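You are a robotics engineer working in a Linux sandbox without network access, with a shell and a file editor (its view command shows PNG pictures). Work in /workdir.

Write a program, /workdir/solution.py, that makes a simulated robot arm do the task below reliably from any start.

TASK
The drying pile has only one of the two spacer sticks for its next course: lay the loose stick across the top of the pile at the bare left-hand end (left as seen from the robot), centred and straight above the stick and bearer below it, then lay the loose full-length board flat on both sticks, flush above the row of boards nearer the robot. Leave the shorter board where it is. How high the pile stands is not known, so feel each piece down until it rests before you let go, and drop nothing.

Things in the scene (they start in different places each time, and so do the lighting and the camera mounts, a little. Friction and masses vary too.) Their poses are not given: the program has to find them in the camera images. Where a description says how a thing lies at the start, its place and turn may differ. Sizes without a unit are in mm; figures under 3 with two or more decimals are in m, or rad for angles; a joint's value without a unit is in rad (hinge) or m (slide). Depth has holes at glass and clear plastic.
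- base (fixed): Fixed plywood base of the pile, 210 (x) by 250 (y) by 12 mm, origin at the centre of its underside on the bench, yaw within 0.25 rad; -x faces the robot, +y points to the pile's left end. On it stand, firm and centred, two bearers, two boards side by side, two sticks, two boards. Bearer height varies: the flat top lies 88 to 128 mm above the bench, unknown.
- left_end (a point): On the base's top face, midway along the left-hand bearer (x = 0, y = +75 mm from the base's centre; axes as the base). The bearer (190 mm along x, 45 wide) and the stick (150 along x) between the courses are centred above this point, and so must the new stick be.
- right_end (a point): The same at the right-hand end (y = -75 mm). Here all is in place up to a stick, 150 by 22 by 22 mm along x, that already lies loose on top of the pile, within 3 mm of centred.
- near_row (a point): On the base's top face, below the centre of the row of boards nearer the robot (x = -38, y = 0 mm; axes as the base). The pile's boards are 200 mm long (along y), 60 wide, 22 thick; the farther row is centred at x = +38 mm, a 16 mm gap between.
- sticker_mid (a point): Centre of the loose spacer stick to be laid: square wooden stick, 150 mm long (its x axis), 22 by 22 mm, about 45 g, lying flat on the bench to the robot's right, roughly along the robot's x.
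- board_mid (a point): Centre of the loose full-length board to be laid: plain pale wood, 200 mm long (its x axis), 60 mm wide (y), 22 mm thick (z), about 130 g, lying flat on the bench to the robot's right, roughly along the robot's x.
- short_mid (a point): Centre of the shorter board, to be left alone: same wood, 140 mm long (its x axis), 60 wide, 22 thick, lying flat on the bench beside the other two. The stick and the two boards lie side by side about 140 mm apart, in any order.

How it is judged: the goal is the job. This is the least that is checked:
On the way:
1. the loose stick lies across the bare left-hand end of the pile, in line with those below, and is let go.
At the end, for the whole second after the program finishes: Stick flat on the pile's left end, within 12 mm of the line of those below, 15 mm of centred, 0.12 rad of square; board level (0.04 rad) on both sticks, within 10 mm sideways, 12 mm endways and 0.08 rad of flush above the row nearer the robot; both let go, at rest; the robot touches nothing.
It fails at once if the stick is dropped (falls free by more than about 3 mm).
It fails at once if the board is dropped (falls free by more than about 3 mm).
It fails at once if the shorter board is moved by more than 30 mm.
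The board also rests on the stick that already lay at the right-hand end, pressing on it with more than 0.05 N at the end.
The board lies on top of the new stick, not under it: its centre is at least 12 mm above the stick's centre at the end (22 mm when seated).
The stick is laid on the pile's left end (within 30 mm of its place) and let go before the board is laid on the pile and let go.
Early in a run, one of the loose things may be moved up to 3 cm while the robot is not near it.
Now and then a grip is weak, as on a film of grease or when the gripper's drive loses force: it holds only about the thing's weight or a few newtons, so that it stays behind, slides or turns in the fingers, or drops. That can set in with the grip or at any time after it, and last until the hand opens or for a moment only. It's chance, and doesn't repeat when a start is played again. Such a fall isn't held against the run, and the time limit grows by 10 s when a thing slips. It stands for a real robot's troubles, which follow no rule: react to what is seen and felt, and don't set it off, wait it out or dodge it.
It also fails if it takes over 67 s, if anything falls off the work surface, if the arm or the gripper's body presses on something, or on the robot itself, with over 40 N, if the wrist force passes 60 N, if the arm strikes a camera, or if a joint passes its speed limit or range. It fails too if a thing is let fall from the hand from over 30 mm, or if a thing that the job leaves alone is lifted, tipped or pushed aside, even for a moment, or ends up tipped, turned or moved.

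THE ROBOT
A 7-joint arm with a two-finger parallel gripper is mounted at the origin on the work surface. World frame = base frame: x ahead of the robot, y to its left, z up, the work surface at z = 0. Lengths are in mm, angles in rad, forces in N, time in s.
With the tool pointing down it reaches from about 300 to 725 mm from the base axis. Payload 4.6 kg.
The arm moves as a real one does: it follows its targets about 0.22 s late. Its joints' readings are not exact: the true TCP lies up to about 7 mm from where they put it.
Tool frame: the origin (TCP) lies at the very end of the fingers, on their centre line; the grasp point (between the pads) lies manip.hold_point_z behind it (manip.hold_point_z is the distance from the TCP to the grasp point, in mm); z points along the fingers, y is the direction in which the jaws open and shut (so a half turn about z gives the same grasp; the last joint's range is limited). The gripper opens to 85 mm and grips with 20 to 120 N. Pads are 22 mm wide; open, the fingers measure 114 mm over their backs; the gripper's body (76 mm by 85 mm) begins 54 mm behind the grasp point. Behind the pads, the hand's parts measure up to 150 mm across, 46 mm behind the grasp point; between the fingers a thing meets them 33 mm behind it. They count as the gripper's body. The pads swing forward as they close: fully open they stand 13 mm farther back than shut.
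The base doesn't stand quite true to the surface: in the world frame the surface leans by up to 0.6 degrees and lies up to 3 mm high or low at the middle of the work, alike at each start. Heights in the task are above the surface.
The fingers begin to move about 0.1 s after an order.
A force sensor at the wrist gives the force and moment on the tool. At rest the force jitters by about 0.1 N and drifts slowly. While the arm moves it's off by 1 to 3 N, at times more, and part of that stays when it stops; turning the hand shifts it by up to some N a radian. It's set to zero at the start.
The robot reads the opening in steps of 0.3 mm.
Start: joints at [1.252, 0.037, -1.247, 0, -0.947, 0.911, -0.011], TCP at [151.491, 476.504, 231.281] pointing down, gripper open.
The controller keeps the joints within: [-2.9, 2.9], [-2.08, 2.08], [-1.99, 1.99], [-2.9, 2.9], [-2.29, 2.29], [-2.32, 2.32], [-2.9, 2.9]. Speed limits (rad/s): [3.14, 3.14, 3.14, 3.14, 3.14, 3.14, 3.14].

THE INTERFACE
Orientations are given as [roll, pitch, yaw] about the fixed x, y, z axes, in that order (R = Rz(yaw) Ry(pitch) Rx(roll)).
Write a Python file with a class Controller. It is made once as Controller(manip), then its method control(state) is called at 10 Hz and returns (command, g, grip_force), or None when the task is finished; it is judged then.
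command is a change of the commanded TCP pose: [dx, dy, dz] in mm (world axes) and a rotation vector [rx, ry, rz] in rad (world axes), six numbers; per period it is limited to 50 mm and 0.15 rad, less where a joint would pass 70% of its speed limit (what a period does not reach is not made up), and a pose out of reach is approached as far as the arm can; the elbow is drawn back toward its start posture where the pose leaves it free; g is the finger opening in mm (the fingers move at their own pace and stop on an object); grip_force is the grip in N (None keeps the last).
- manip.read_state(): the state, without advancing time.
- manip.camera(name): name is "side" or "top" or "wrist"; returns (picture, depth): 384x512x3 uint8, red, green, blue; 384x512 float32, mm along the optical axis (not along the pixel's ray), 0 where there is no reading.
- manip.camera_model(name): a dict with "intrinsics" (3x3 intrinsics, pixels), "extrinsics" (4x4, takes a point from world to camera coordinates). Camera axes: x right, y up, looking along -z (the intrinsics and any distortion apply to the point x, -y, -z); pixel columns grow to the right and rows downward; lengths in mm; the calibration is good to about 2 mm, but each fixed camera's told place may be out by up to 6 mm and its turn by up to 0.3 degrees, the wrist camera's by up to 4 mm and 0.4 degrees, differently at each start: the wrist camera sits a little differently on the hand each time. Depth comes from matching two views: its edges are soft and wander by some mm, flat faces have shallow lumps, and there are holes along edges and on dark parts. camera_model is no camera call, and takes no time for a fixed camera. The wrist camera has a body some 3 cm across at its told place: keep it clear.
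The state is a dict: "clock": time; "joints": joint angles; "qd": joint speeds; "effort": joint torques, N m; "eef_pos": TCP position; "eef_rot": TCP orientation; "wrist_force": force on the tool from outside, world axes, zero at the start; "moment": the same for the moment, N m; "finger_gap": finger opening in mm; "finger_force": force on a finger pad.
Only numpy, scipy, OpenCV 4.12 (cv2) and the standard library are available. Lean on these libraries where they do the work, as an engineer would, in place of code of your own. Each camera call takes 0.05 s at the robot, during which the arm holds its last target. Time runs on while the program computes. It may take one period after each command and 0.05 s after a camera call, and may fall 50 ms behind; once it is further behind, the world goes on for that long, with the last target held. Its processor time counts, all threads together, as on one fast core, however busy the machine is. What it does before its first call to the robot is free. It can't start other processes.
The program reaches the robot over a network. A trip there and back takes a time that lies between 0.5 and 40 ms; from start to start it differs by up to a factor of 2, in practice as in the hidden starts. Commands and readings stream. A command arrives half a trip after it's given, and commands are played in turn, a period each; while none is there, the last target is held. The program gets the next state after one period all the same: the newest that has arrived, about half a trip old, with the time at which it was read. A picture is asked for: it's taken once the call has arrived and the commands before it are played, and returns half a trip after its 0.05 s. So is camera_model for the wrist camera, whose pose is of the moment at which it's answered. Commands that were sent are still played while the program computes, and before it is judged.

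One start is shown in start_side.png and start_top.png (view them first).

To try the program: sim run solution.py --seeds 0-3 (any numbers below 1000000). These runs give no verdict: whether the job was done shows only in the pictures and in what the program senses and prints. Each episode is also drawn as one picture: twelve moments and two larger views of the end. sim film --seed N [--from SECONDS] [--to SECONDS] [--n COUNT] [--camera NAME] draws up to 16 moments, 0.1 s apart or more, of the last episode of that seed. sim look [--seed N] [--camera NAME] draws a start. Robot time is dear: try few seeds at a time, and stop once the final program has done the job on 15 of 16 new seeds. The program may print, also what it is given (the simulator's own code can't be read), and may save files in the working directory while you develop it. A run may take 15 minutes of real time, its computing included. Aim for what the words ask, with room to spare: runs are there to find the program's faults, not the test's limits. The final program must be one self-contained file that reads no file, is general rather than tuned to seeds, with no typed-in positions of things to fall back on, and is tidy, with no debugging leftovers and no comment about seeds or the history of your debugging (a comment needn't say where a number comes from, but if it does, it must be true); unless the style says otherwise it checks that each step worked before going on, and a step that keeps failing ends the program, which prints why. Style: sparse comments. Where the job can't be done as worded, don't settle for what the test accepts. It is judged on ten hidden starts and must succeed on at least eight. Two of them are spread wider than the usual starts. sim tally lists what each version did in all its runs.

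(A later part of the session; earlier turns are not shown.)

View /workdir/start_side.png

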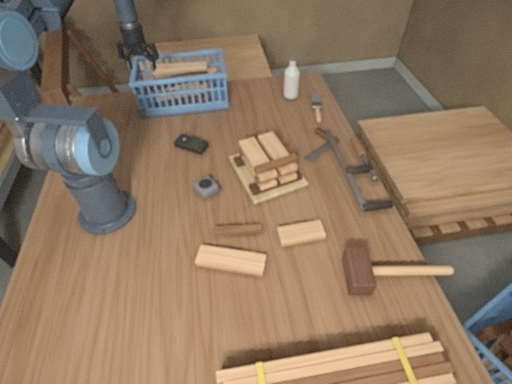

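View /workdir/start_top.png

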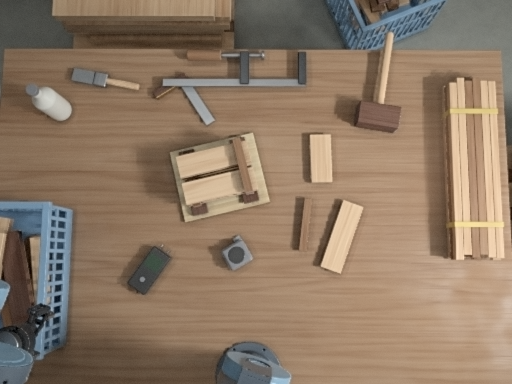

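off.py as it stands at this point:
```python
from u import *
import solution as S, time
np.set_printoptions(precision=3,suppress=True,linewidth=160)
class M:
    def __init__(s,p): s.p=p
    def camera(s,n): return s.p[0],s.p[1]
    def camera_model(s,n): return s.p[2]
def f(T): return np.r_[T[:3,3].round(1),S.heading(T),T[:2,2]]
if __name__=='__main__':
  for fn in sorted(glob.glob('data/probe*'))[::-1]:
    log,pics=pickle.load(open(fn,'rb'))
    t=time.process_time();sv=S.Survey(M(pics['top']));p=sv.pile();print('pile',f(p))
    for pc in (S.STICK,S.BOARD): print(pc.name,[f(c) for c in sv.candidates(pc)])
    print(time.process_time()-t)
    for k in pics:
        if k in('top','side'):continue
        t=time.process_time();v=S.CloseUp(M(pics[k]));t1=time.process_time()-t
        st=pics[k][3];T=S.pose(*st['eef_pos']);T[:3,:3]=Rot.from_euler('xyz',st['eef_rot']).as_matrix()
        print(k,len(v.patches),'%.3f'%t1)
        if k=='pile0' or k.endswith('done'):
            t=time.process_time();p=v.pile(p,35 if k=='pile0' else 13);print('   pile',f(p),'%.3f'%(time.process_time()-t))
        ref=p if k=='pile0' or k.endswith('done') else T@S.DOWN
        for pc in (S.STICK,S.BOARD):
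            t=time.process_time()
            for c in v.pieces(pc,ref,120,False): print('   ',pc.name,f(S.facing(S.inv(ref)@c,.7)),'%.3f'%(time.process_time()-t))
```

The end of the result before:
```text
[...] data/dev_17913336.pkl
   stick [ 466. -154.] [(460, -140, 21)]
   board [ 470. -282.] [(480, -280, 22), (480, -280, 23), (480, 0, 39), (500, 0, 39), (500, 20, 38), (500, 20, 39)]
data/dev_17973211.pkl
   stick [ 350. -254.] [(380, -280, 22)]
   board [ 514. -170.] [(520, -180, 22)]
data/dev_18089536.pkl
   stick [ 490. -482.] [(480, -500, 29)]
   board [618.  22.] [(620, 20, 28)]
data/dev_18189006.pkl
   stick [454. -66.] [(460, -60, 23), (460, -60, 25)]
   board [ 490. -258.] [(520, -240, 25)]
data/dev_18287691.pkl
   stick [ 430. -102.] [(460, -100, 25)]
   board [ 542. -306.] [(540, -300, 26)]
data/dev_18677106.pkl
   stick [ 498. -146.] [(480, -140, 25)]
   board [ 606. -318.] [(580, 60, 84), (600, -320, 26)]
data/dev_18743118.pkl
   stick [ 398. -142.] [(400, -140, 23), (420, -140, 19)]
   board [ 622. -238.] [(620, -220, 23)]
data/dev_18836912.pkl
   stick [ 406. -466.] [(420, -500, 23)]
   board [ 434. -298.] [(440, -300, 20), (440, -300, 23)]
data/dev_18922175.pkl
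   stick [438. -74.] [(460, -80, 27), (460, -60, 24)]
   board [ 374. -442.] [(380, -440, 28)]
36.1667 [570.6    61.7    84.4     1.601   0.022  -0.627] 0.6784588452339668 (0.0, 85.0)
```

```bash
cd /workdir; mk(){ (cat solution.py tail.txt; echo "FAULT=$2"; cat fault.txt) > $1; }
mk fc.py "('drop','board',150)"; mk fa.py "('drop','stick',260)"
sim run fc.py --seeds 9; sim run fc.py --seeds 13; sim run fa.py --seeds 14
```

```text
seed 9: ran (52.28 s, 0.76 s of it while the program computed)
  peaks (forces smoothed over 0.04 s; joint_speed as a share of its limit): {'wrist_N': 19.43, 'joint_speed': 0.45}
  printed:
      9.1 held stick [-1.6   -3.1   15.5    0.006 -0.    -0.003] at [ 480. -134.  206.] F 39
      11.4 held stick [-1.4   -3.2    8.2    0.01  -0.018 -0.004] at [577. 322. 199.] F 43
      14.5 felt True 9.2 [-4.2 -3.8 16.8]
      rest [-0.     0.3   -0.4   -0.002 -0.     0.   ]
      18.0 check stick [ 3.6   -0.8    0.    -0.024 -0.001 -0.001]
      18.0 check board None
      25.2 held board [-0.5   -3.    18.7    0.006  0.001 -0.   ] at [ 603. -331.  209.] F 43
      inject at 27.1
    27.6 s: the board slipped from the fingers.
      28.9 check stick [ 2.8   -0.6   -0.1   -0.019 -0.001  0.001]
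      28.9 check board None
      44.4 held board [ 0.1   -2.9   19.    -0.    -0.007  0.028] at [572.  81. 204.] F 43
      48.6 felt True 7.8 [-5.7 -1.9 18.3]
      rest [ 0.2   -0.4    0.2    0.005 -0.001  0.001]
      50.8 check stick [ 2.5   -1.8    0.    -0.004  0.002  0.003]
      50.8 check board [-0.1   -3.5    0.2    0.002  0.001 -0.001]
    50.8 s: stick and board are laid.
    /workdir/data/dev_19243248.pkl pile [587.8   248.1   124.4     0.143] j [1.3 0.7 1.6 0.7 1.1 1.3 1.9]
seed 9 drawn, picture: /workdir/pics/film_19_9.png
1 run
seed 13: ran (43.45 s, 0.62 s of it while the program computed)
  peaks (forces smoothed over 0.04 s; joint_speed as a share of its limit): {'wrist_N': 19.99, 'joint_speed': 0.45}
  printed:
      9.7 held stick [-1.   -3.6  15.4   0.01  0.    0.  ] at [ 483. -313.  197.] F 39
      16.2 felt True 8.3 [ 0.   0.6 15.5]
      rest [ 0.2    0.4   -0.4   -0.002 -0.     0.   ]
      19.7 check stick [ 3.3    0.8   -0.1   -0.017 -0.001 -0.002]
      19.7 check board None
      26.5 held board [-1.2   -3.4   18.7    0.005  0.    -0.   ] at [602. -21. 201.] F 43
      inject at 27.6
    28.1 s: the board slipped from the fingers.
      29.3 check stick [ 2.7    0.7   -0.1   -0.013 -0.002 -0.004]
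      29.3 check board [-49.5   -29.7    -1.9    -0.264   0.198  -0.   ]
      39.9 felt True 7.7 [-5.2 -2.1 19.1]
      rest [ 0.3   -0.4    0.3    0.005 -0.001  0.   ]
      42.0 check stick [ 3.5    1.2    0.    -0.026 -0.001 -0.005]
      42.0 check board [ 1.7   -4.     0.1   -0.006 -0.    -0.   ]
    42.0 s: stick and board are laid.
    /workdir/data/dev_19364047.pkl pile [542.4   264.3   116.2    -0.119] j [1.3 0.5 1.4 0.2 1.  1.4 1.1]
seed 13 drawn, picture: /workdir/pics/film_20_13.png
1 run
seed 14: ran (49.41 s, 0.55 s of it while the program computed)
  peaks (forces smoothed over 0.04 s; joint_speed as a share of its limit): {'wrist_N': 17.78, 'joint_speed': 0.44}
  printed:
      10.3 held stick [-0.7   -2.3   15.8    0.005  0.001 -0.003] at [ 573. -384.  201.] F 40
      inject at 11.9
    12.4 s: the stick slipped from the fingers.
      15.1 check stick None
      29.4 felt False 13.7 [-0.2 -0.   0.7]
      29.4 held stick [-1.5   -2.    21.8    0.001  0.002 -0.003] at [652. 230. 142.] F 6
      rest [-0.2    0.3    0.3   -0.002 -0.     0.002]
      33.0 check stick [ 2.5   -0.     0.1   -0.001 -0.001 -0.003]
      33.0 check board None
      40.0 held board [-0.5   -2.2   19.     0.005  0.001  0.   ] at [ 457. -236.  204.] F 43
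      45.2 felt True 6.8 [-1.6  0.2 17. ]
      rest [ 0.2   -0.3    1.2    0.001  0.     0.002]
      48.0 check stick [ 1.9    0.7    0.1   -0.006  0.001 -0.009]
      48.0 check board [ 0.5   -1.6    0.3   -0.003  0.    -0.001]
    48.0 s: stick and board are laid.
    /workdir/data/dev_19514410.pkl pile [667.1   156.    119.4     0.192] j [1.3 0.7 1.6 0.  1.  1.5 1.6]
seed 14 drawn, picture: /workdir/pics/film_21_14.png
1 run
```

```bash
cd /workdir; sim film --seed 9 --from 38 --to 50 --n 12 --camera side; sim tally | tail -9; python3 - <<'E'
from off import *
outs=[]
for fn in sorted(glob.glob('data/dev_*')):
    log,pics=pickle.load(open(fn,'rb'))
    sv=S.Survey(M(pics[0]));p=S.CloseUp(M(pics[1])).pile(sv.pile(),35)
    r=[]
    for q in pics[-2:]:
        v=S.CloseUp(M(q))
        b=v.piece(S.BOARD,S.seat(S.BOARD,p),30); fb=v.piece(S.BOARD,p@S.pose(38,0,0,np.pi/2),20)
        if b is not None and fb is not None: r.append(f(S.facing(S.inv(S.facing(fb,1.57))@b,0))[[1,3]])
    print(fn,r)
E
```

```text
picture: /workdir/pics/part_0_9.png
version 8, fd.py: 1 runs, on seeds 7; peak wrist force 27 N, highest fall 0 mm, largest shift of a thing to be left alone 0 mm
version 9, fe.py: 1 runs, on seeds 8; peak wrist force 19 N, highest fall 0 mm, largest shift of a thing to be left alone 0 mm
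version 10, fc.py: 1 runs, on seeds 9; peak wrist force 19 N, highest fall 22 mm, largest shift of a thing to be left alone 49 mm
version 11, fa.py: 1 runs, on seeds 10; peak wrist force 17 N, highest fall 27 mm, largest shift of a thing to be left alone 8 mm
version 12, fe.py: 1 runs, on seeds 11; peak wrist force 17 N, highest fall 0 mm, largest shift of a thing to be left alone 0 mm
version 13, fb.py: 1 runs, on seeds 12; peak wrist force 19 N, highest fall 0 mm, largest shift of a thing to be left alone 0 mm
version 14, fc.py: 2 runs, on seeds 9,13; peak wrist force 20 N, highest fall 31 mm, largest shift of a thing to be left alone 16 mm
version 15, fa.py: 1 runs, on seeds 14; peak wrist force 18 N, highest fall 83 mm, largest shift of a thing to be left alone 33 mm
The program as it stands hasn't run.
data/dev_17726525.pkl [array([74.2  ,  0.009]), array([75.2  , -0.013])]
data/dev_17728432.pkl [array([73.6  , -0.005]), array([73.9  , -0.006])]
data/dev_17734140.pkl [array([74.4  ,  0.001]), array([75.9  , -0.022])]
data/dev_17734360.pkl [array([73.2  ,  0.013]), array([74.4  , -0.007])]
data/dev_17913336.pkl [array([73.8  , -0.003]), array([74.5  , -0.016])]
data/dev_17973211.pkl [array([73.6  ,  0.008]), array([74.2  , -0.014])]
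data/dev_18089536.pkl [array([74.   ,  0.003]), array([74.7  , -0.014])]
data/dev_18189006.pkl [array([73.3  ,  0.004]), array([74.2 , -0.01])]
data/dev_18287691.pkl [array([73.   ,  0.006]), array([74.2  , -0.016])]
data/dev_18677106.pkl []
data/dev_18743118.pkl [array([73.9  ,  0.008]), array([74.2  , -0.009])]
data/dev_18836912.pkl [array([73.   ,  0.005]), array([73.8  , -0.018])]
data/dev_18922175.pkl [array([75.7  ,  0.001]), array([76.7  , -0.015])]
data/dev_19243248.pkl [array([73.2  ,  0.017]), array([74.1,  0. ])]
data/dev_19364047.pkl [array([73.   ,  0.004]), array([73.4  , -0.004])]
data/dev_19514410.pkl [array([74.9  ,  0.004]), array([75.5  ,  0.004])]
```

View /workdir/pics/part_0_9.png

View /workdir/pics/film_21_14.png

```bash
cd /workdir; cat solution.py
```

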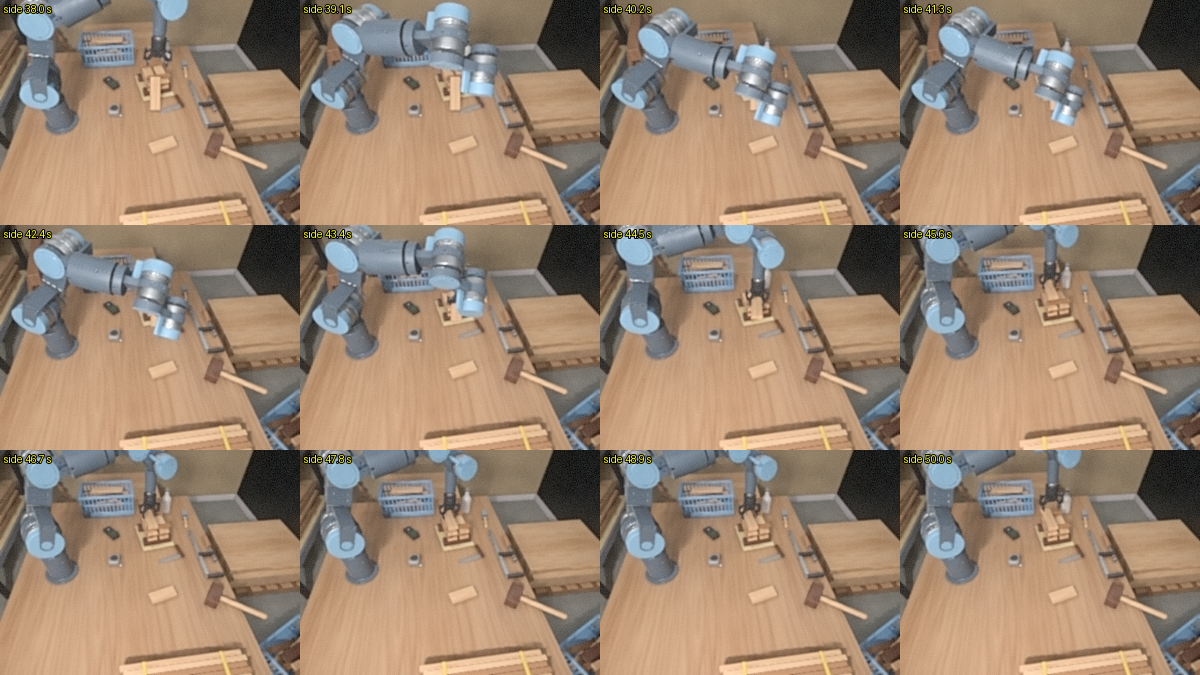

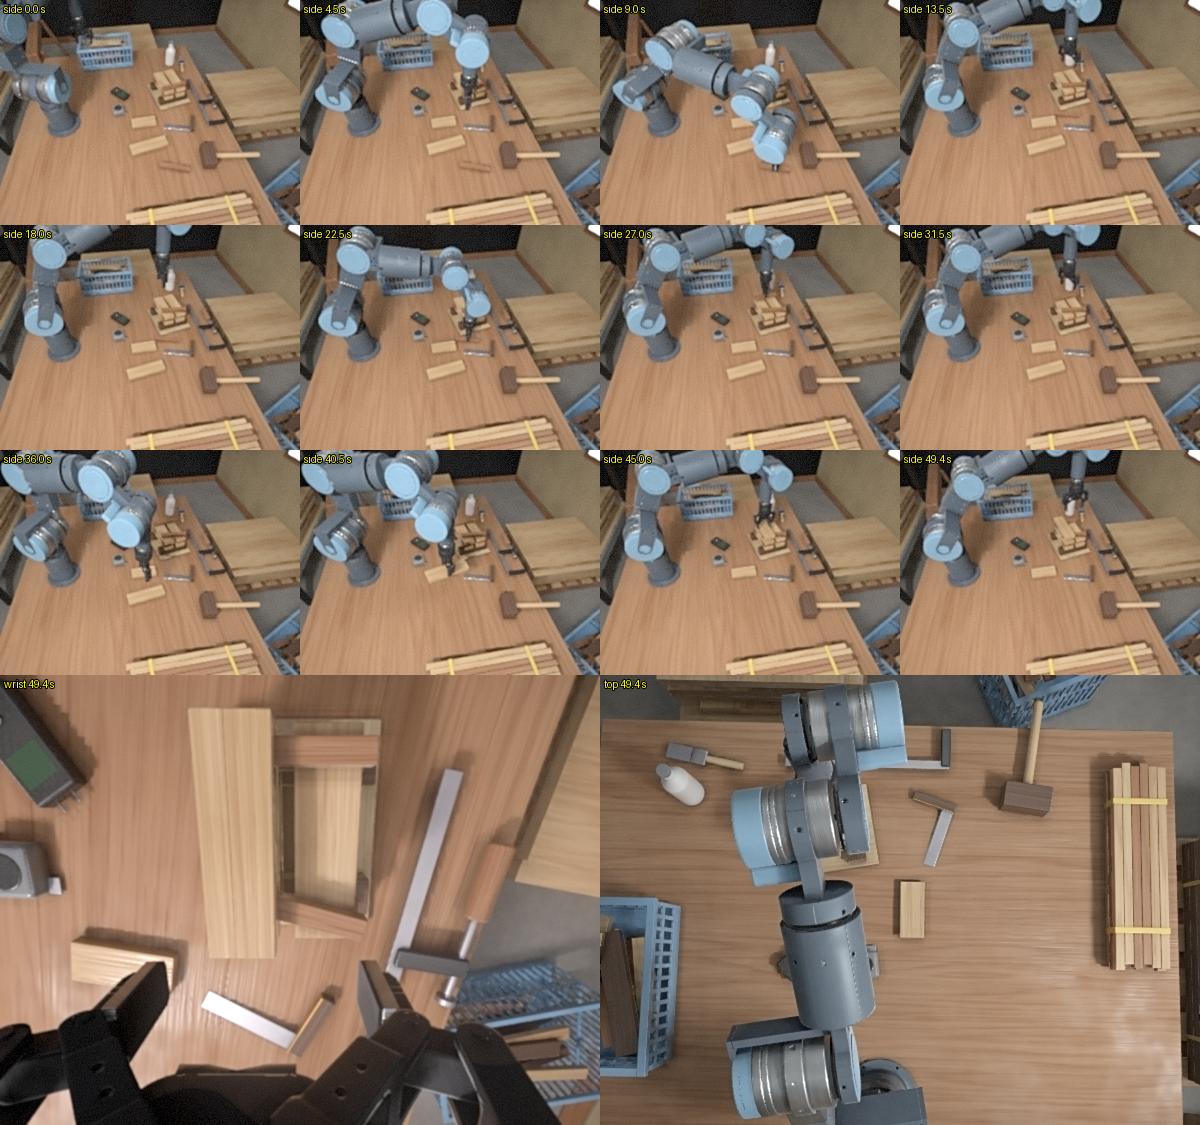

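```text
"""Lay the loose stick and then the full-length board on the drying pile.

The top camera says roughly where things are. The wrist camera measures the pile and the
piece in the hand, so that its own mounting error cancels, and the wrist force finds the rest.
A piece's pose is that of its upper face: x along it, z out of it. Units: mm, rad, N, s.
"""
from collections import namedtuple

import cv2
import numpy as np
from scipy.optimize import least_squares
from scipy.signal import fftconvolve
from scipy.spatial.transform import Rotation

cv2.setNumThreads(1)

# tolerance: along the piece, across it, turn, tilt
Piece = namedtuple("Piece", "name length width grip_depth tolerance")
STICK = Piece("stick", 150.0, 22.0, 15.5, (15.0, 12.0, 0.12, 0.06))
BOARD = Piece("board", 200.0, 60.0, 19.0, (12.0, 10.0, 0.08, 0.04))
THICK = 22.0
PILE_SIZE, BASE_SIZE = (136.0, 200.0), (210.0, 250.0)
END_Y, NEAR_ROW_X = 75.0, -38.0

PERIOD = 0.1
OPEN, GRIP, LIGHT_GRIP = 85.0, 40.0, 20.0
SPEED, TURN_SPEED, FEEL_SPEED = 250.0, 0.85, 5.0
TOUCH_FORCE, BUMP_FORCE = 3.5, 25.0
FEEL_FROM, CLEARANCE = 7.0, 22.0
VIEW_HEIGHT, VIEW_BACK, VIEW_REACH = 165.0, 40.0, (340.0, 680.0)
REACH = 790.0
MAX_TRIES = 5
LATE = 45.0

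MAP_CELL = 4.0
MAP_LOW, MAP_HIGH = np.array([200.0, -700.0]), np.array([860.0, 540.0])


class Setback(Exception):
    """A step failed, but may be tried again."""


class GiveUp(Exception):
    """The job can't be finished."""


def pose(x=0.0, y=0.0, z=0.0, yaw=0.0):
    out = np.eye(4)
    out[:3, :3] = Rotation.from_euler("z", yaw).as_matrix()
    out[:3, 3] = x, y, z
    return out


DOWN = np.diag([1.0, -1.0, -1.0, 1.0])
inv = np.linalg.inv


def transform(frame, points):
    return points @ frame[:3, :3].T + frame[:3, 3]


def heading(frame):
    return np.arctan2(frame[1, 0], frame[0, 0])


def distance(a, b):
    return np.linalg.norm(a[:3, 3] - b[:3, 3])


def tilt(frame):
    return np.arccos(min(abs(frame[2, 2]), 1.0))


def facing(frame, yaw):
    """The frame or its half turn, whichever heads closer to yaw."""
    return frame if np.cos(heading(frame) - yaw) >= 0 else frame @ pose(yaw=np.pi)


def at_height(frame, z):
    out = frame.copy()
    out[2, 3] = z
    return out


def offsets(found, wanted):
    """How far a piece is from a pose: along, across, turn, tilt, height."""
    rel = facing(inv(wanted) @ found, 0.0)
    return np.abs([rel[0, 3], rel[1, 3], heading(rel), tilt(rel), rel[2, 3]])


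def grow(mask, radius):
    size = 2 * radius + 1
    return cv2.dilate(mask.astype(np.uint8), np.ones((size, size), np.uint8)) > 0


def fit_plane(points):
    """A frame in the best plane through the points, with z upward."""
    points = points[:: max(1, len(points) // 1500)].astype(float)
    keep = points
    for _ in range(3):
        centre = keep.mean(axis=0)
        normal = np.linalg.eigh(np.cov(keep.T))[1][:, 0]
        gaps = np.abs((points - centre) @ normal)
        keep = points[gaps <= 3.0 * np.median(gaps) + 0.1]
    frame = pose(*centre)
    normal = normal * np.sign(normal[2])
    frame[:3, :3] = Rotation.align_vectors([normal], [[0, 0, 1]])[0].as_matrix()
    return frame


def bounding_box(xy):
    """Pose, length and width of the smallest rectangle around the points."""
    centre, (length, width), angle = cv2.minAreaRect(xy.astype(np.float32))
    if length < width:
        length, width, angle = width, length, angle + 90.0
    return pose(*centre, yaw=np.radians(angle)), length, width


def outside(xy, size):
    """How far points lie outside a rectangle centred on the origin; negative inside."""
    return np.maximum(np.abs(xy[..., 0]) - size[0] / 2, np.abs(xy[..., 1]) - size[1] / 2)


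def fit_rectangle(edge, size, guesses):
    """Pose of a rectangle of known size on edge points, those on it (in its frame), their share.

    Where the edges leave the pose open, the first guess stands.
    """
    edge = edge[:: max(1, len(edge) // 300)]

    def local(q):
        c, s = np.cos(q[2]), np.sin(q[2])
        return (edge - q[:2]) @ np.array([[c, -s], [s, c]])

    def misfit(q):
        return np.r_[outside(local(q), size), 0.05 * (q[:2] - guesses[0][:2, 3])]

    best = min((least_squares(misfit, [*g[:2, 3], heading(g)], loss="cauchy", f_scale=2.0,
                              x_scale=[1, 1, 0.01], xtol=1e-4, max_nfev=30) for g in guesses),
               key=lambda fit: fit.cost).x
    on = np.abs(outside(local(best), size)) < 3.5
    return pose(*best[:2], yaw=best[2]), local(best)[on], on.mean()


def regions(mask):
    """The mask's sizeable connected parts."""
    mask = cv2.morphologyEx(mask.astype(np.uint8), cv2.MORPH_OPEN, np.ones((3, 3), np.uint8))
    _, labels, stats, _ = cv2.connectedComponentsWithStats(mask, connectivity=4)
    return [labels == i for i in np.flatnonzero(stats[:, cv2.CC_STAT_AREA] > 200) if i]


class View:
    """One depth picture as world points."""

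    def __init__(self, manip, name):
        self.picture, depth = manip.camera(name)
        depth = cv2.medianBlur(depth, 3)
        model = manip.camera_model(name)
        self.camera = inv(model["extrinsics"])
        k = model["intrinsics"]
        row, col = np.indices(depth.shape, dtype=np.float32)
        rays = np.dstack([(col - k[0, 2]) / k[0, 0], (k[1, 2] - row) / k[1, 1], -np.ones_like(row)])
        self.rays = cv2.transform(rays.astype(np.float32), self.camera[:3, :3])
        self.depth = depth
        self.valid = depth > 0
        self.points = self.rays * depth[..., None] + self.camera[:3, 3].astype(np.float32)


class Survey(View):
    """The top camera's view as a map of heights above the bench."""

    def __init__(self, manip):
        super().__init__(manip, "top")
        xy = self.points[..., :2]
        points = self.points[self.valid & (xy > MAP_LOW).all(axis=2) & (xy < MAP_HIGH).all(axis=2)]
        self.bench = fit_plane(points[np.abs(points[:, 2]) < 20.0])
        heights = transform(inv(self.bench), points)[:, 2]
        edges = [np.arange(a, b + 1, MAP_CELL) for a, b in zip(MAP_LOW, MAP_HIGH)]
        total, count = (cv2.GaussianBlur(np.histogram2d(*points[:, :2].T, edges, weights=w)[0], (0, 0), 0.6)
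                        for w in (heights, None))
        self.heights = (total / np.maximum(count, 0.05)).astype(np.float32)

    @staticmethod
    def place(cells):
        return MAP_LOW + (np.asarray(cells) + 0.5) * MAP_CELL

    def cells(self):
        return self.place(np.dstack(np.indices(self.heights.shape)))

    def pile(self):
        count, labels = cv2.connectedComponents((self.heights > 75.0).astype(np.uint8))
        found = []
        for label in range(1, count):
            box, length, width = bounding_box(self.place(np.argwhere(labels == label)))
            top = np.median(self.heights[labels == label])
            misfit = abs(length - PILE_SIZE[1]) + abs(width - STICK.length)
            if misfit < 70.0 and top < 150.0:
                found.append((misfit, at_height(facing(box @ pose(yaw=np.pi / 2), 0.0), top)))
        if not found:
            raise GiveUp("the top camera doesn't show the pile")
        return min(found, key=lambda item: item[0])[1]

    def candidates(self, piece, background=None):
        """Places where the map looks like the piece, best first."""
        if background is None:
            heights = np.clip(self.heights, -5.0, 35.0)
        else:
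            heights = np.clip(self.heights - background, -5.0, THICK)
        reach = int((piece.length / 2 + 30.0) / MAP_CELL)
        grid = np.dstack(np.mgrid[-reach:reach + 1, -reach:reach + 1]) * MAP_CELL
        yaws = np.radians(np.arange(-90.0, 90.0, 10.0))
        costs = []
        for yaw in yaws:
            gap = outside(grid @ pose(yaw=yaw)[:2, :2], (piece.length, piece.width))
            window = (gap < 20.0).astype(np.float32)
            shape = (20.0 * np.clip(0.5 - gap / 16.0, 0.0, 1.0)).astype(np.float32)
            misfit = fftconvolve(heights ** 2, window, "same") - 2 * fftconvolve(heights, shape, "same")
            costs.append(1.0 + misfit / np.sum(shape ** 2))
        cost, turn = np.min(costs, axis=0), np.argmin(costs, axis=0)
        cost[np.linalg.norm(self.cells(), axis=2) > REACH] = 1.0
        found = []
        while len(found) < 3 and cost.min() < 0.7:
            i, j = np.unravel_index(cost.argmin(), cost.shape)
            top = self.heights[i, j] if background is not None else THICK
            found.append(pose(*self.place([i, j]), max(top, THICK), yaws[turn[i, j]]))
            cv2.circle(cost, (int(j), int(i)), int(60.0 / MAP_CELL), 1.0, -1)
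        return found

    def without(self, places):
        """The map with the bench bare around the given (piece, pose) pairs."""
        heights = self.heights.copy()
        for piece, where in places:
            local = (self.cells() - where[:2, 3]) @ where[:2, :2]
            heights[outside(local, (piece.length, piece.width)) < 20.0] = 0.0
        return heights


class CloseUp(View):
    """The wrist camera's view, cut into flat patches that face upward."""

    def __init__(self, manip):
        super().__init__(manip, "wrist")
        weight = cv2.GaussianBlur(self.valid.astype(np.float32), (0, 0), 1.5)
        depth = cv2.GaussianBlur(self.depth, (0, 0), 1.5) / np.maximum(weight, 1e-3)
        smooth = self.rays * depth[..., None]
        normals = np.cross(cv2.Sobel(smooth, -1, 1, 0), cv2.Sobel(smooth, -1, 0, 1))
        size = np.linalg.norm(normals, axis=2)
        upward = np.abs(normals[..., 2]) > 0.66 * size
        edge_on = np.abs(np.einsum("ijk,ijk->ij", normals, self.rays)) < 0.45 * size
        self.patches = regions(self.valid & upward & ~edge_on)
        self.middles = [self.points[patch].mean(axis=0) for patch in self.patches]

    def above(self, plane):
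        return cv2.transform(self.points, inv(plane)[2:3])

    def onto(self, plane, mask):
        """Where the masked pixels' rays meet a plane, in the plane's x and y."""
        eye = transform(inv(plane), self.camera[:3, 3])
        rays = self.rays[mask] @ plane[:3, :3]
        return eye[:2] - eye[2] * rays[:, :2] / rays[:, 2:]

    def free_edge(self, plane, patch):
        """The patch's rim where the surface falls away, not where something hides it."""
        height = self.above(plane)
        solid = self.valid & (height > -6.0)
        hidden = grow(solid & (height > 6.0), 5)
        return self.onto(plane, solid & grow(~solid, 1) & grow(patch, 7) & ~hidden)

    def split(self, patch):
        """Part a patch by hue: where the redder stick touches a board, they show as one."""
        colour = cv2.GaussianBlur(self.picture, (0, 0), 1.5).astype(np.float32) + 1.0
        hue = np.clip(200.0 * colour[..., 1] / colour[..., 0], 0, 255).astype(np.uint8)
        pale = hue > cv2.threshold(hue[patch], 0, 255, cv2.THRESH_OTSU)[0]
        sides = patch & pale, patch & ~pale
        if not all(side.any() for side in sides) or hue[sides[0]].mean() - hue[sides[1]].mean() < 10.0:
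            return []
        return regions(sides[0]) + regions(sides[1])

    def match(self, piece, patch, near, whole):
        """The piece's pose if the patch is its face, else None."""
        plane = fit_plane(self.points[patch])
        patch = patch & (np.abs(self.above(plane)) < 4.0)
        if patch.sum() < 200:
            return None
        box, length, width = bounding_box(self.onto(plane, patch & grow(~patch, 1)))
        if length > piece.length + 8.0 or width > piece.width + 8.0:
            return None
        if length < (piece.length - 25.0 if whole else 45.0) or width < piece.width - 16.0:
            return None
        edge = self.free_edge(plane, patch)
        if len(edge) < 60:
            return None
        slack = max(piece.length - length - 6.0, 0.0) / 2
        expected = np.clip((inv(plane @ box) @ near)[0, 3], -slack, slack)
        shifts = (expected, -slack, slack) if slack > 4.0 else (expected,)
        face, rim, share = fit_rectangle(edge, (piece.length, piece.width), [box @ pose(x) for x in shifts])
        on_side = np.abs(rim[:, 1]) > piece.width / 2 - 3.5
        both_sides = min(np.sum(rim[on_side, 1] > 0), np.sum(rim[on_side, 1] < 0)) > 0.15 * len(rim)
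        cut_off = patch[[2, -3]].any() or patch[:, [2, -3]].any()
        if share < 0.7 or (whole and (cut_off or not both_sides or np.sum(~on_side) < 3)):
            return None
        return plane @ face

    def pieces(self, piece, near, within, whole):
        """Poses of faces of the piece's size, nearest first; unless whole, ends may be hidden."""
        close = [patch for patch, middle in zip(self.patches, self.middles)
                 if np.linalg.norm(middle - near[:3, 3]) < within + piece.length / 2]
        parts = (part for patch in close if patch.mean() < 0.3 for part in self.split(patch))
        for patches in (close, parts):
            faces = [self.match(piece, patch, near, whole) for patch in patches]
            faces = [face for face in faces if face is not None and distance(face, near) < within]
            yield from sorted(faces, key=lambda face: distance(face, near))

    def piece(self, piece, near, within):
        return next(self.pieces(piece, near, within, whole=False), None)

    def pile(self, guess, doubt):
        """Pose of the centre of the pile's flat top, which lies within doubt of the guess."""
        near = []
        for patch, middle in zip(self.patches, self.middles):
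            x, y, z = transform(inv(guess), middle)
            if abs(x) < 80.0 and abs(y) < 115.0 and abs(z) < doubt:
                near.append((patch, z))
        if not near:
            raise Setback("the pile's top is not in view")
        level = max(near, key=lambda item: item[0].sum())[1]
        top = np.any([patch for patch, z in near if abs(z - level) < 6.0], axis=0)
        plane = fit_plane(self.points[top])
        # The strips beyond the sticks may be too narrow to count as patches.
        level_with_top = self.valid & (np.abs(self.above(plane)) < 2.5)
        edge = self.free_edge(plane, top | ~grow(~level_with_top, 2))
        start = inv(plane) @ guess
        edge = edge[np.abs(outside((edge - start[:2, 3]) @ start[:2, :2], PILE_SIZE)) < doubt]
        if len(edge) < 80:
            raise Setback("the pile's edges are not in view")
        face, rim, share = fit_rectangle(edge, PILE_SIZE, [start @ pose(y=k * doubt) for k in (0, -0.4, 0.4)])
        if share < 0.6 or np.sum(np.abs(rim[:, 0]) < PILE_SIZE[0] / 2 - 5.0) < 10:
            raise Setback("the pile's outline doesn't fit")
        return facing(plane @ face, 0.0)


def seat(piece, pile):
    if piece is STICK:
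        return pile @ pose(0.0, END_Y, THICK)
    return pile @ pose(NEAR_ROW_X, 0.0, 2 * THICK, np.pi / 2)


def workable(face):
    """The face headed so that the wrist can take it up and turn it well within its range."""
    return facing(face, np.arctan2(face[1, 3], face[0, 3]) / 2 + 0.3)


def plan_grasp(piece, face, view, eye):
    """Shift from the piece's middle and opening that leave the hand and its camera clear."""
< truncated lines 355-379 >
... self.job()

    def control(self, state):
        self.state = state
        try:
            return next(self.steps), self.opening, self.force
        except StopIteration:
            self.note("stick and board are laid")
        except GiveUp as reason:
            self.note(f"stopped, as {reason}")
        return None

    def note(self, text):
        print(f"{self.state['clock']:.1f} s: {text}.")

    # Motion

    def tool(self):
        out = pose(*self.state["eef_pos"])
        out[:3, :3] = Rotation.from_euler("xyz", self.state["eef_rot"]).as_matrix()
        return out

    def step(self, target):
        turn = Rotation.from_matrix(target[:3, :3] @ self.target[:3, :3].T).as_rotvec()
        command = np.r_[target[:3, 3] - self.target[:3, 3], turn]
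        self.target = target
        yield command
        piece = self.holding
        if piece and self.state["finger_gap"] < piece.width - 8.0:
            self.lost(piece)

    def lost(self, piece):
        self.holding = None
        tool = self.tool()
        here = pose(*tool[:2, 3], min(tool[2, 3], self.pile[STICK][2, 3]), heading(tool))
        back = self.bench_place[piece][:2, 3] - here[:2, 3]
        back *= min(1.0, 170.0 / max(np.linalg.norm(back), 1.0))
        self.leads[piece] = [here, at_height(pose(*back) @ here, 2 * THICK)]
        raise Setback(f"the {piece.name} slipped from the fingers")

    def wait(self, periods):
        for _ in range(periods):
            yield from self.step(self.target)

    def glide(self, goal, speed=SPEED):
        """A smooth straight move. The heading never passes through the back of its range."""
        ends = []
        for frame in (self.target, goal):
            lean = frame @ DOWN @ pose(yaw=-heading(frame))
            ends.append(np.r_[frame[:3, 3], Rotation.from_matrix(lean[:3, :3]).as_rotvec(), heading(frame)])
        change = ends[1] - ends[0]
        seconds = max(np.linalg.norm(change[:3]) / speed, np.linalg.norm(change[3:]) / TURN_SPEED,
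                      np.sqrt(np.linalg.norm(change[:3]) / 300.0))
        count = int(seconds / PERIOD) + 1
        for i in range(1, count + 1):
            q = ends[0] + change * (1 - np.cos(np.pi * i / count)) / 2
            target = pose(*q[:3], q[6]) @ DOWN
            target[:3, :3] = Rotation.from_rotvec(q[3:6]).as_matrix() @ target[:3, :3]
            yield from self.step(target)
            if change[2] < 0 or np.linalg.norm(change[:2]) > 20.0:
                yield from self.check_bump()

    def check_bump(self):
        if np.linalg.norm(self.state["wrist_force"]) > BUMP_FORCE:
            yield from self.step(pose(z=3.0) @ self.tool())
            raise Setback("the hand met something")

    def move(self, goal, speed=SPEED, exact=True):
        """Move and settle. Whatever the arm's controller left out is made up once."""
        for _ in range(2):
            yield from self.glide(goal, speed)
            for period in range(12):
                yield from self.wait(1)
                yield from self.check_bump()
                if period >= 2 and np.abs(self.state["qd"]).max() < 0.02:
                    break
            miss = inv(goal) @ self.tool()
            turn = Rotation.from_matrix(miss[:3, :3]).magnitude()
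            if np.linalg.norm(miss[:3, 3]) < 2.5 and turn < 0.01:
                return
            self.target = self.tool()
        if exact:
            raise Setback("the arm can't reach the pose")

    def rise(self, z):
        if self.target[2, 3] < z:
            yield from self.glide(at_height(self.target, z))

    def clear_height(self):
        """A height of the fingertips that clears the finished pile, with or without a piece."""
        return self.pile[STICK][2, 3] + 2 * THICK + CLEARANCE

    def look_at(self, place):
        goal = pose(*place[:3, 3], heading(place)) @ pose(-VIEW_BACK, 0.0, VIEW_HEIGHT) @ DOWN
        radius = np.linalg.norm(goal[:2, 3])
        goal[:2, 3] *= np.clip(radius, *VIEW_REACH) / radius
        goal[2, 3] = max(goal[2, 3], self.clear_height())
        self.opening = OPEN
        yield from self.move(goal, exact=False)
        return CloseUp(self.manip)

    # Looking

    def measure_pile(self, piece):
        """Measure the pile with the hand turned as it will be to lay the piece."""
        guess = self.pile.get(piece, self.pile[STICK])
        place = guess @ pose(yaw=0.0 if piece is STICK else np.pi / 2)
        for shift in (0.0, 20.0):
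            view = yield from self.look_at(place @ pose(shift, shift, 0.0))
            try:
                self.pile[piece] = view.pile(guess, doubt=35.0 if piece is STICK else 13.0)
                return view
            except Setback as reason:
                self.note(reason)
        if piece is STICK:
            raise GiveUp("the pile can't be measured")
        # A stray piece may hide the outline; the earlier measurement still holds.
        self.pile[piece] = guess
        return view

    def loose(self, piece, view, near, within):
        """The nearest whole piece in view, leaving out those that belong to the pile."""
        for face in view.pieces(piece, near, within, whole=True):
            x, y, z = (inv(self.pile[STICK]) @ face)[:3, 3]
            built_in = outside(np.array([x, y]), BASE_SIZE) < 0.0 and z < 10.0
            right_stick = piece is STICK and np.linalg.norm([x, y + END_Y, z - THICK]) < 20.0
            if not built_in and not right_stick and np.linalg.norm(face[:2, 3]) < REACH:
                return face
        return None

    def search_places(self, piece):
        yield from self.rise(self.home[2, 3])
        yield from self.move(self.home, exact=False)
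        survey = Survey(self.manip)
        return survey.candidates(piece, self.background)[:2] + survey.candidates(piece)[:1]

    def find(self, piece):
        """Follow the leads with the wrist camera; failing that, ask the top camera for new ones."""
        for fresh in (False, True):
            places = (yield from self.search_places(piece)) if fresh else self.leads[piece]
            for place in places:
                for _ in range(3):
                    view = yield from self.look_at(workable(place))
                    face = self.loose(piece, view, place, 400.0)
                    if face is None:
                        break
                    if distance(face, place) < 70.0 and offsets(face, place)[2] < 0.6:
                        return workable(face), view
                    place = face
        raise GiveUp(f"the {piece.name} can't be found lying on its face")

    def in_hand(self, piece):
        """Measure self.held, the piece's pose in the tool's frame; returns its pose in the world."""
        view = CloseUp(self.manip)
        tool = view.camera @ inv(self.hand_eye)
        for face in view.pieces(piece, tool @ self.held, 60.0, whole=False):
            face = facing(face, heading(tool))
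            held = inv(tool) @ face
            across, above = inv(held)[1:3, 3]
            if abs(across) < 12.0 and -45.0 < above < 5.0 and tilt(held) < 0.5:
                self.held = held
                return face
        between = np.abs(transform(inv(tool), view.points[view.valid]) - [0.0, 0.0, -10.0])
        if np.sum((between < [35.0, 6.0, 25.0]).all(axis=1)) < 100:
            self.lost(piece)
        raise Setback(f"the {piece.name} has turned too far in the fingers")

    # Handling

    def pick(self, piece):
        face, view = yield from self.find(piece)
        self.leads[piece] = [face]
        shift, self.opening = plan_grasp(piece, face, view, self.hand_eye[:3, 3])
        grasp = pose(shift, 0.0, -piece.grip_depth) @ DOWN
        above = face @ pose(z=60.0) @ grasp
        yield from self.glide(at_height(above, self.target[2, 3]))
        yield from self.move(above)
        closer = CloseUp(self.manip).piece(piece, face, 15.0)
        if closer is None:
            raise Setback(f"the {piece.name} is not where it was seen")
        face = facing(closer, heading(face))
        self.bench_place.setdefault(piece, face)
        yield from self.move(face @ grasp, speed=80.0)
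        self.opening, self.force = 0.0, GRIP
        for _ in range(12):
            yield from self.wait(1)
            if self.state["finger_force"] > 0.7 * GRIP:
                break
        yield from self.wait(1)
        if abs(self.state["finger_gap"] - piece.width) > 5.0 or self.state["finger_force"] < 0.4 * GRIP:
            yield from self.let_go(piece)
            raise Setback(f"the grip on the {piece.name} is not firm")
        self.holding, self.held = piece, inv(grasp)
        yield from self.move(at_height(self.target, max(self.clear_height(), self.target[2, 3] + 40.0)), exact=False)
        yield from self.level()
        self.in_hand(piece)

    def level(self):
        face = self.target @ self.held
        if tilt(face) > 0.1:
            yield from self.move(pose(*face[:3, 3], heading(face)) @ inv(self.held), exact=False)

    def let_go(self, piece):
        self.holding = None
        self.opening = min(piece.width + 20.0, OPEN)
        for _ in range(10):
            yield from self.wait(1)
            if self.state["finger_gap"] > self.opening - 4.0:
                break
        yield from self.glide(self.target @ pose(z=-25.0))

    def feel_down(self, travel, speed=FEEL_SPEED, limit=TOUCH_FORCE):
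        """Lower until the wrist feels support; true if it still does once the arm has stopped."""
        forces = [self.state["wrist_force"][2]]
        for _ in range(int(travel / (speed * PERIOD))):
            yield from self.step(pose(z=-speed * PERIOD) @ self.target)
            forces.append(self.state["wrist_force"][2])
            if forces[-1] - np.median(forces[:3]) > limit:
                yield from self.step(at_height(self.target, self.state["eef_pos"][2] - 0.4))
                break
        yield from self.wait(3)
        return self.state["wrist_force"][2] - np.median(forces[:3]) > limit / 2

    def lay(self, piece, place):
        """Carry the held piece over its place, feel it down and let go once it rests."""
        yield from self.level()
        over = at_height(place, self.clear_height() + piece.grip_depth)
        yield from self.move(over @ inv(self.held), exact=False)
        self.in_hand(piece)
        for _ in range(4):
            before = self.held
            yield from self.move(place @ pose(z=FEEL_FROM) @ inv(before), speed=100.0)
            self.in_hand(piece)
            if (offsets(self.held, before) > [3.0, 3.0, 0.04, 0.03, 2.5]).any():
                continue
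            before = self.held
            felt = yield from self.feel_down(FEEL_FROM + 6.0)
            face = self.in_hand(piece)
            # In a weak grip the piece gives way in the fingers before much force is felt.
            gave_way = offsets(self.held, before)[4] > 1.5
            rest = inv(place) @ face
            if (felt or gave_way) and tilt(rest) < 0.035 and -7.0 < rest[2, 3] < 3.0:
                self.leads[piece] = [face]
                yield from self.let_go(piece)
                return
        raise Setback(f"the {piece.name} doesn't come to rest on its place")

    def put_back(self, piece):
        """Lower a badly held piece where it first lay, gripped lightly so that the bench levels it."""
        place = self.bench_place[piece]
        low = place @ pose(z=-piece.grip_depth + 2.0) @ DOWN
        hanging = place[2, 3] + piece.length / 2
        yield from self.rise(self.clear_height() + piece.length / 4)
        yield from self.glide(at_height(low, self.target[2, 3]))
        yield from self.move(at_height(low, hanging))
        self.force = LIGHT_GRIP
        yield from self.feel_down(hanging - low[2, 3] - 20.0, speed=30.0, limit=15.0)
        yield from self.feel_down(self.target[2, 3] - low[2, 3] + 3.0, speed=8.0, limit=12.0)
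        self.leads[piece] = [place]
        yield from self.let_go(piece)

    def transfer(self, piece, place):
        try:
            yield from self.pick(piece)
            if -inv(self.held)[2, 3] < piece.grip_depth - 9.0:
                self.note(f"the {piece.name} has slid to the fingertips")
                place = min(place, self.bench_place[piece], key=lambda p: distance(p, self.target))
            yield from self.lay(piece, place)
        except Setback as reason:
            self.note(reason)
            if self.holding:
                try:
                    yield from self.put_back(piece)
                except Setback as reason:
                    if self.holding:
                        raise GiveUp(f"the {piece.name} can't be put down: {reason}")
        yield from self.rise(self.clear_height())

    # The job

    def in_place(self, piece, face):
        if face is None:
            return False
        margin = 0.6 if self.state["clock"] < LATE else 0.9
        limits = np.r_[margin * np.array(piece.tolerance), 5.0]
        return (offsets(face, seat(piece, self.pile[BOARD])) < limits).all()

    def next_move(self):
        """Inspect the pile; the piece to move next and where to, or None when all is in place."""
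        view = yield from self.measure_pile(BOARD)
        pile = self.pile[BOARD]
        stick = view.piece(STICK, seat(STICK, pile), 40.0)
        board = self.loose(BOARD, view, pile @ pose(z=2 * THICK), 90.0)
        for piece, face in ((STICK, stick), (BOARD, board)):
            if face is not None:
                self.leads[piece] = [face]
        if not self.in_place(STICK, stick):
            if board is not None:
                return BOARD, self.bench_place[BOARD]
            return STICK, seat(STICK, self.pile[STICK])
        if not self.in_place(BOARD, board):
            return BOARD, seat(BOARD, pile)
        return None

    def job(self):
        self.target = self.home = self.tool()
        self.hand_eye = inv(self.home) @ inv(self.manip.camera_model("wrist")["extrinsics"])
        survey = Survey(self.manip)
        self.pile[STICK] = survey.pile()
        for piece in (STICK, BOARD):
            self.leads[piece] = survey.candidates(piece)
            if not self.leads[piece]:
                raise GiveUp(f"the top camera doesn't show the {piece.name}")
        self.background = survey.without((piece, places[0]) for piece, places in self.leads.items())
        tries = {STICK: 0, BOARD: 0}
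        try:
            yield from self.measure_pile(STICK)
            todo = STICK, seat(STICK, self.pile[STICK])
            while todo:
                piece, place = todo
                tries[piece] += 1
                if tries[piece] > MAX_TRIES:
                    raise GiveUp(f"the {piece.name} is not in place after {MAX_TRIES} tries")
                yield from self.transfer(piece, place)
                if distance(self.leads[piece][0], place) < 200.0:
                    todo = yield from self.next_move()
        except Setback as reason:
            raise GiveUp(reason)
```

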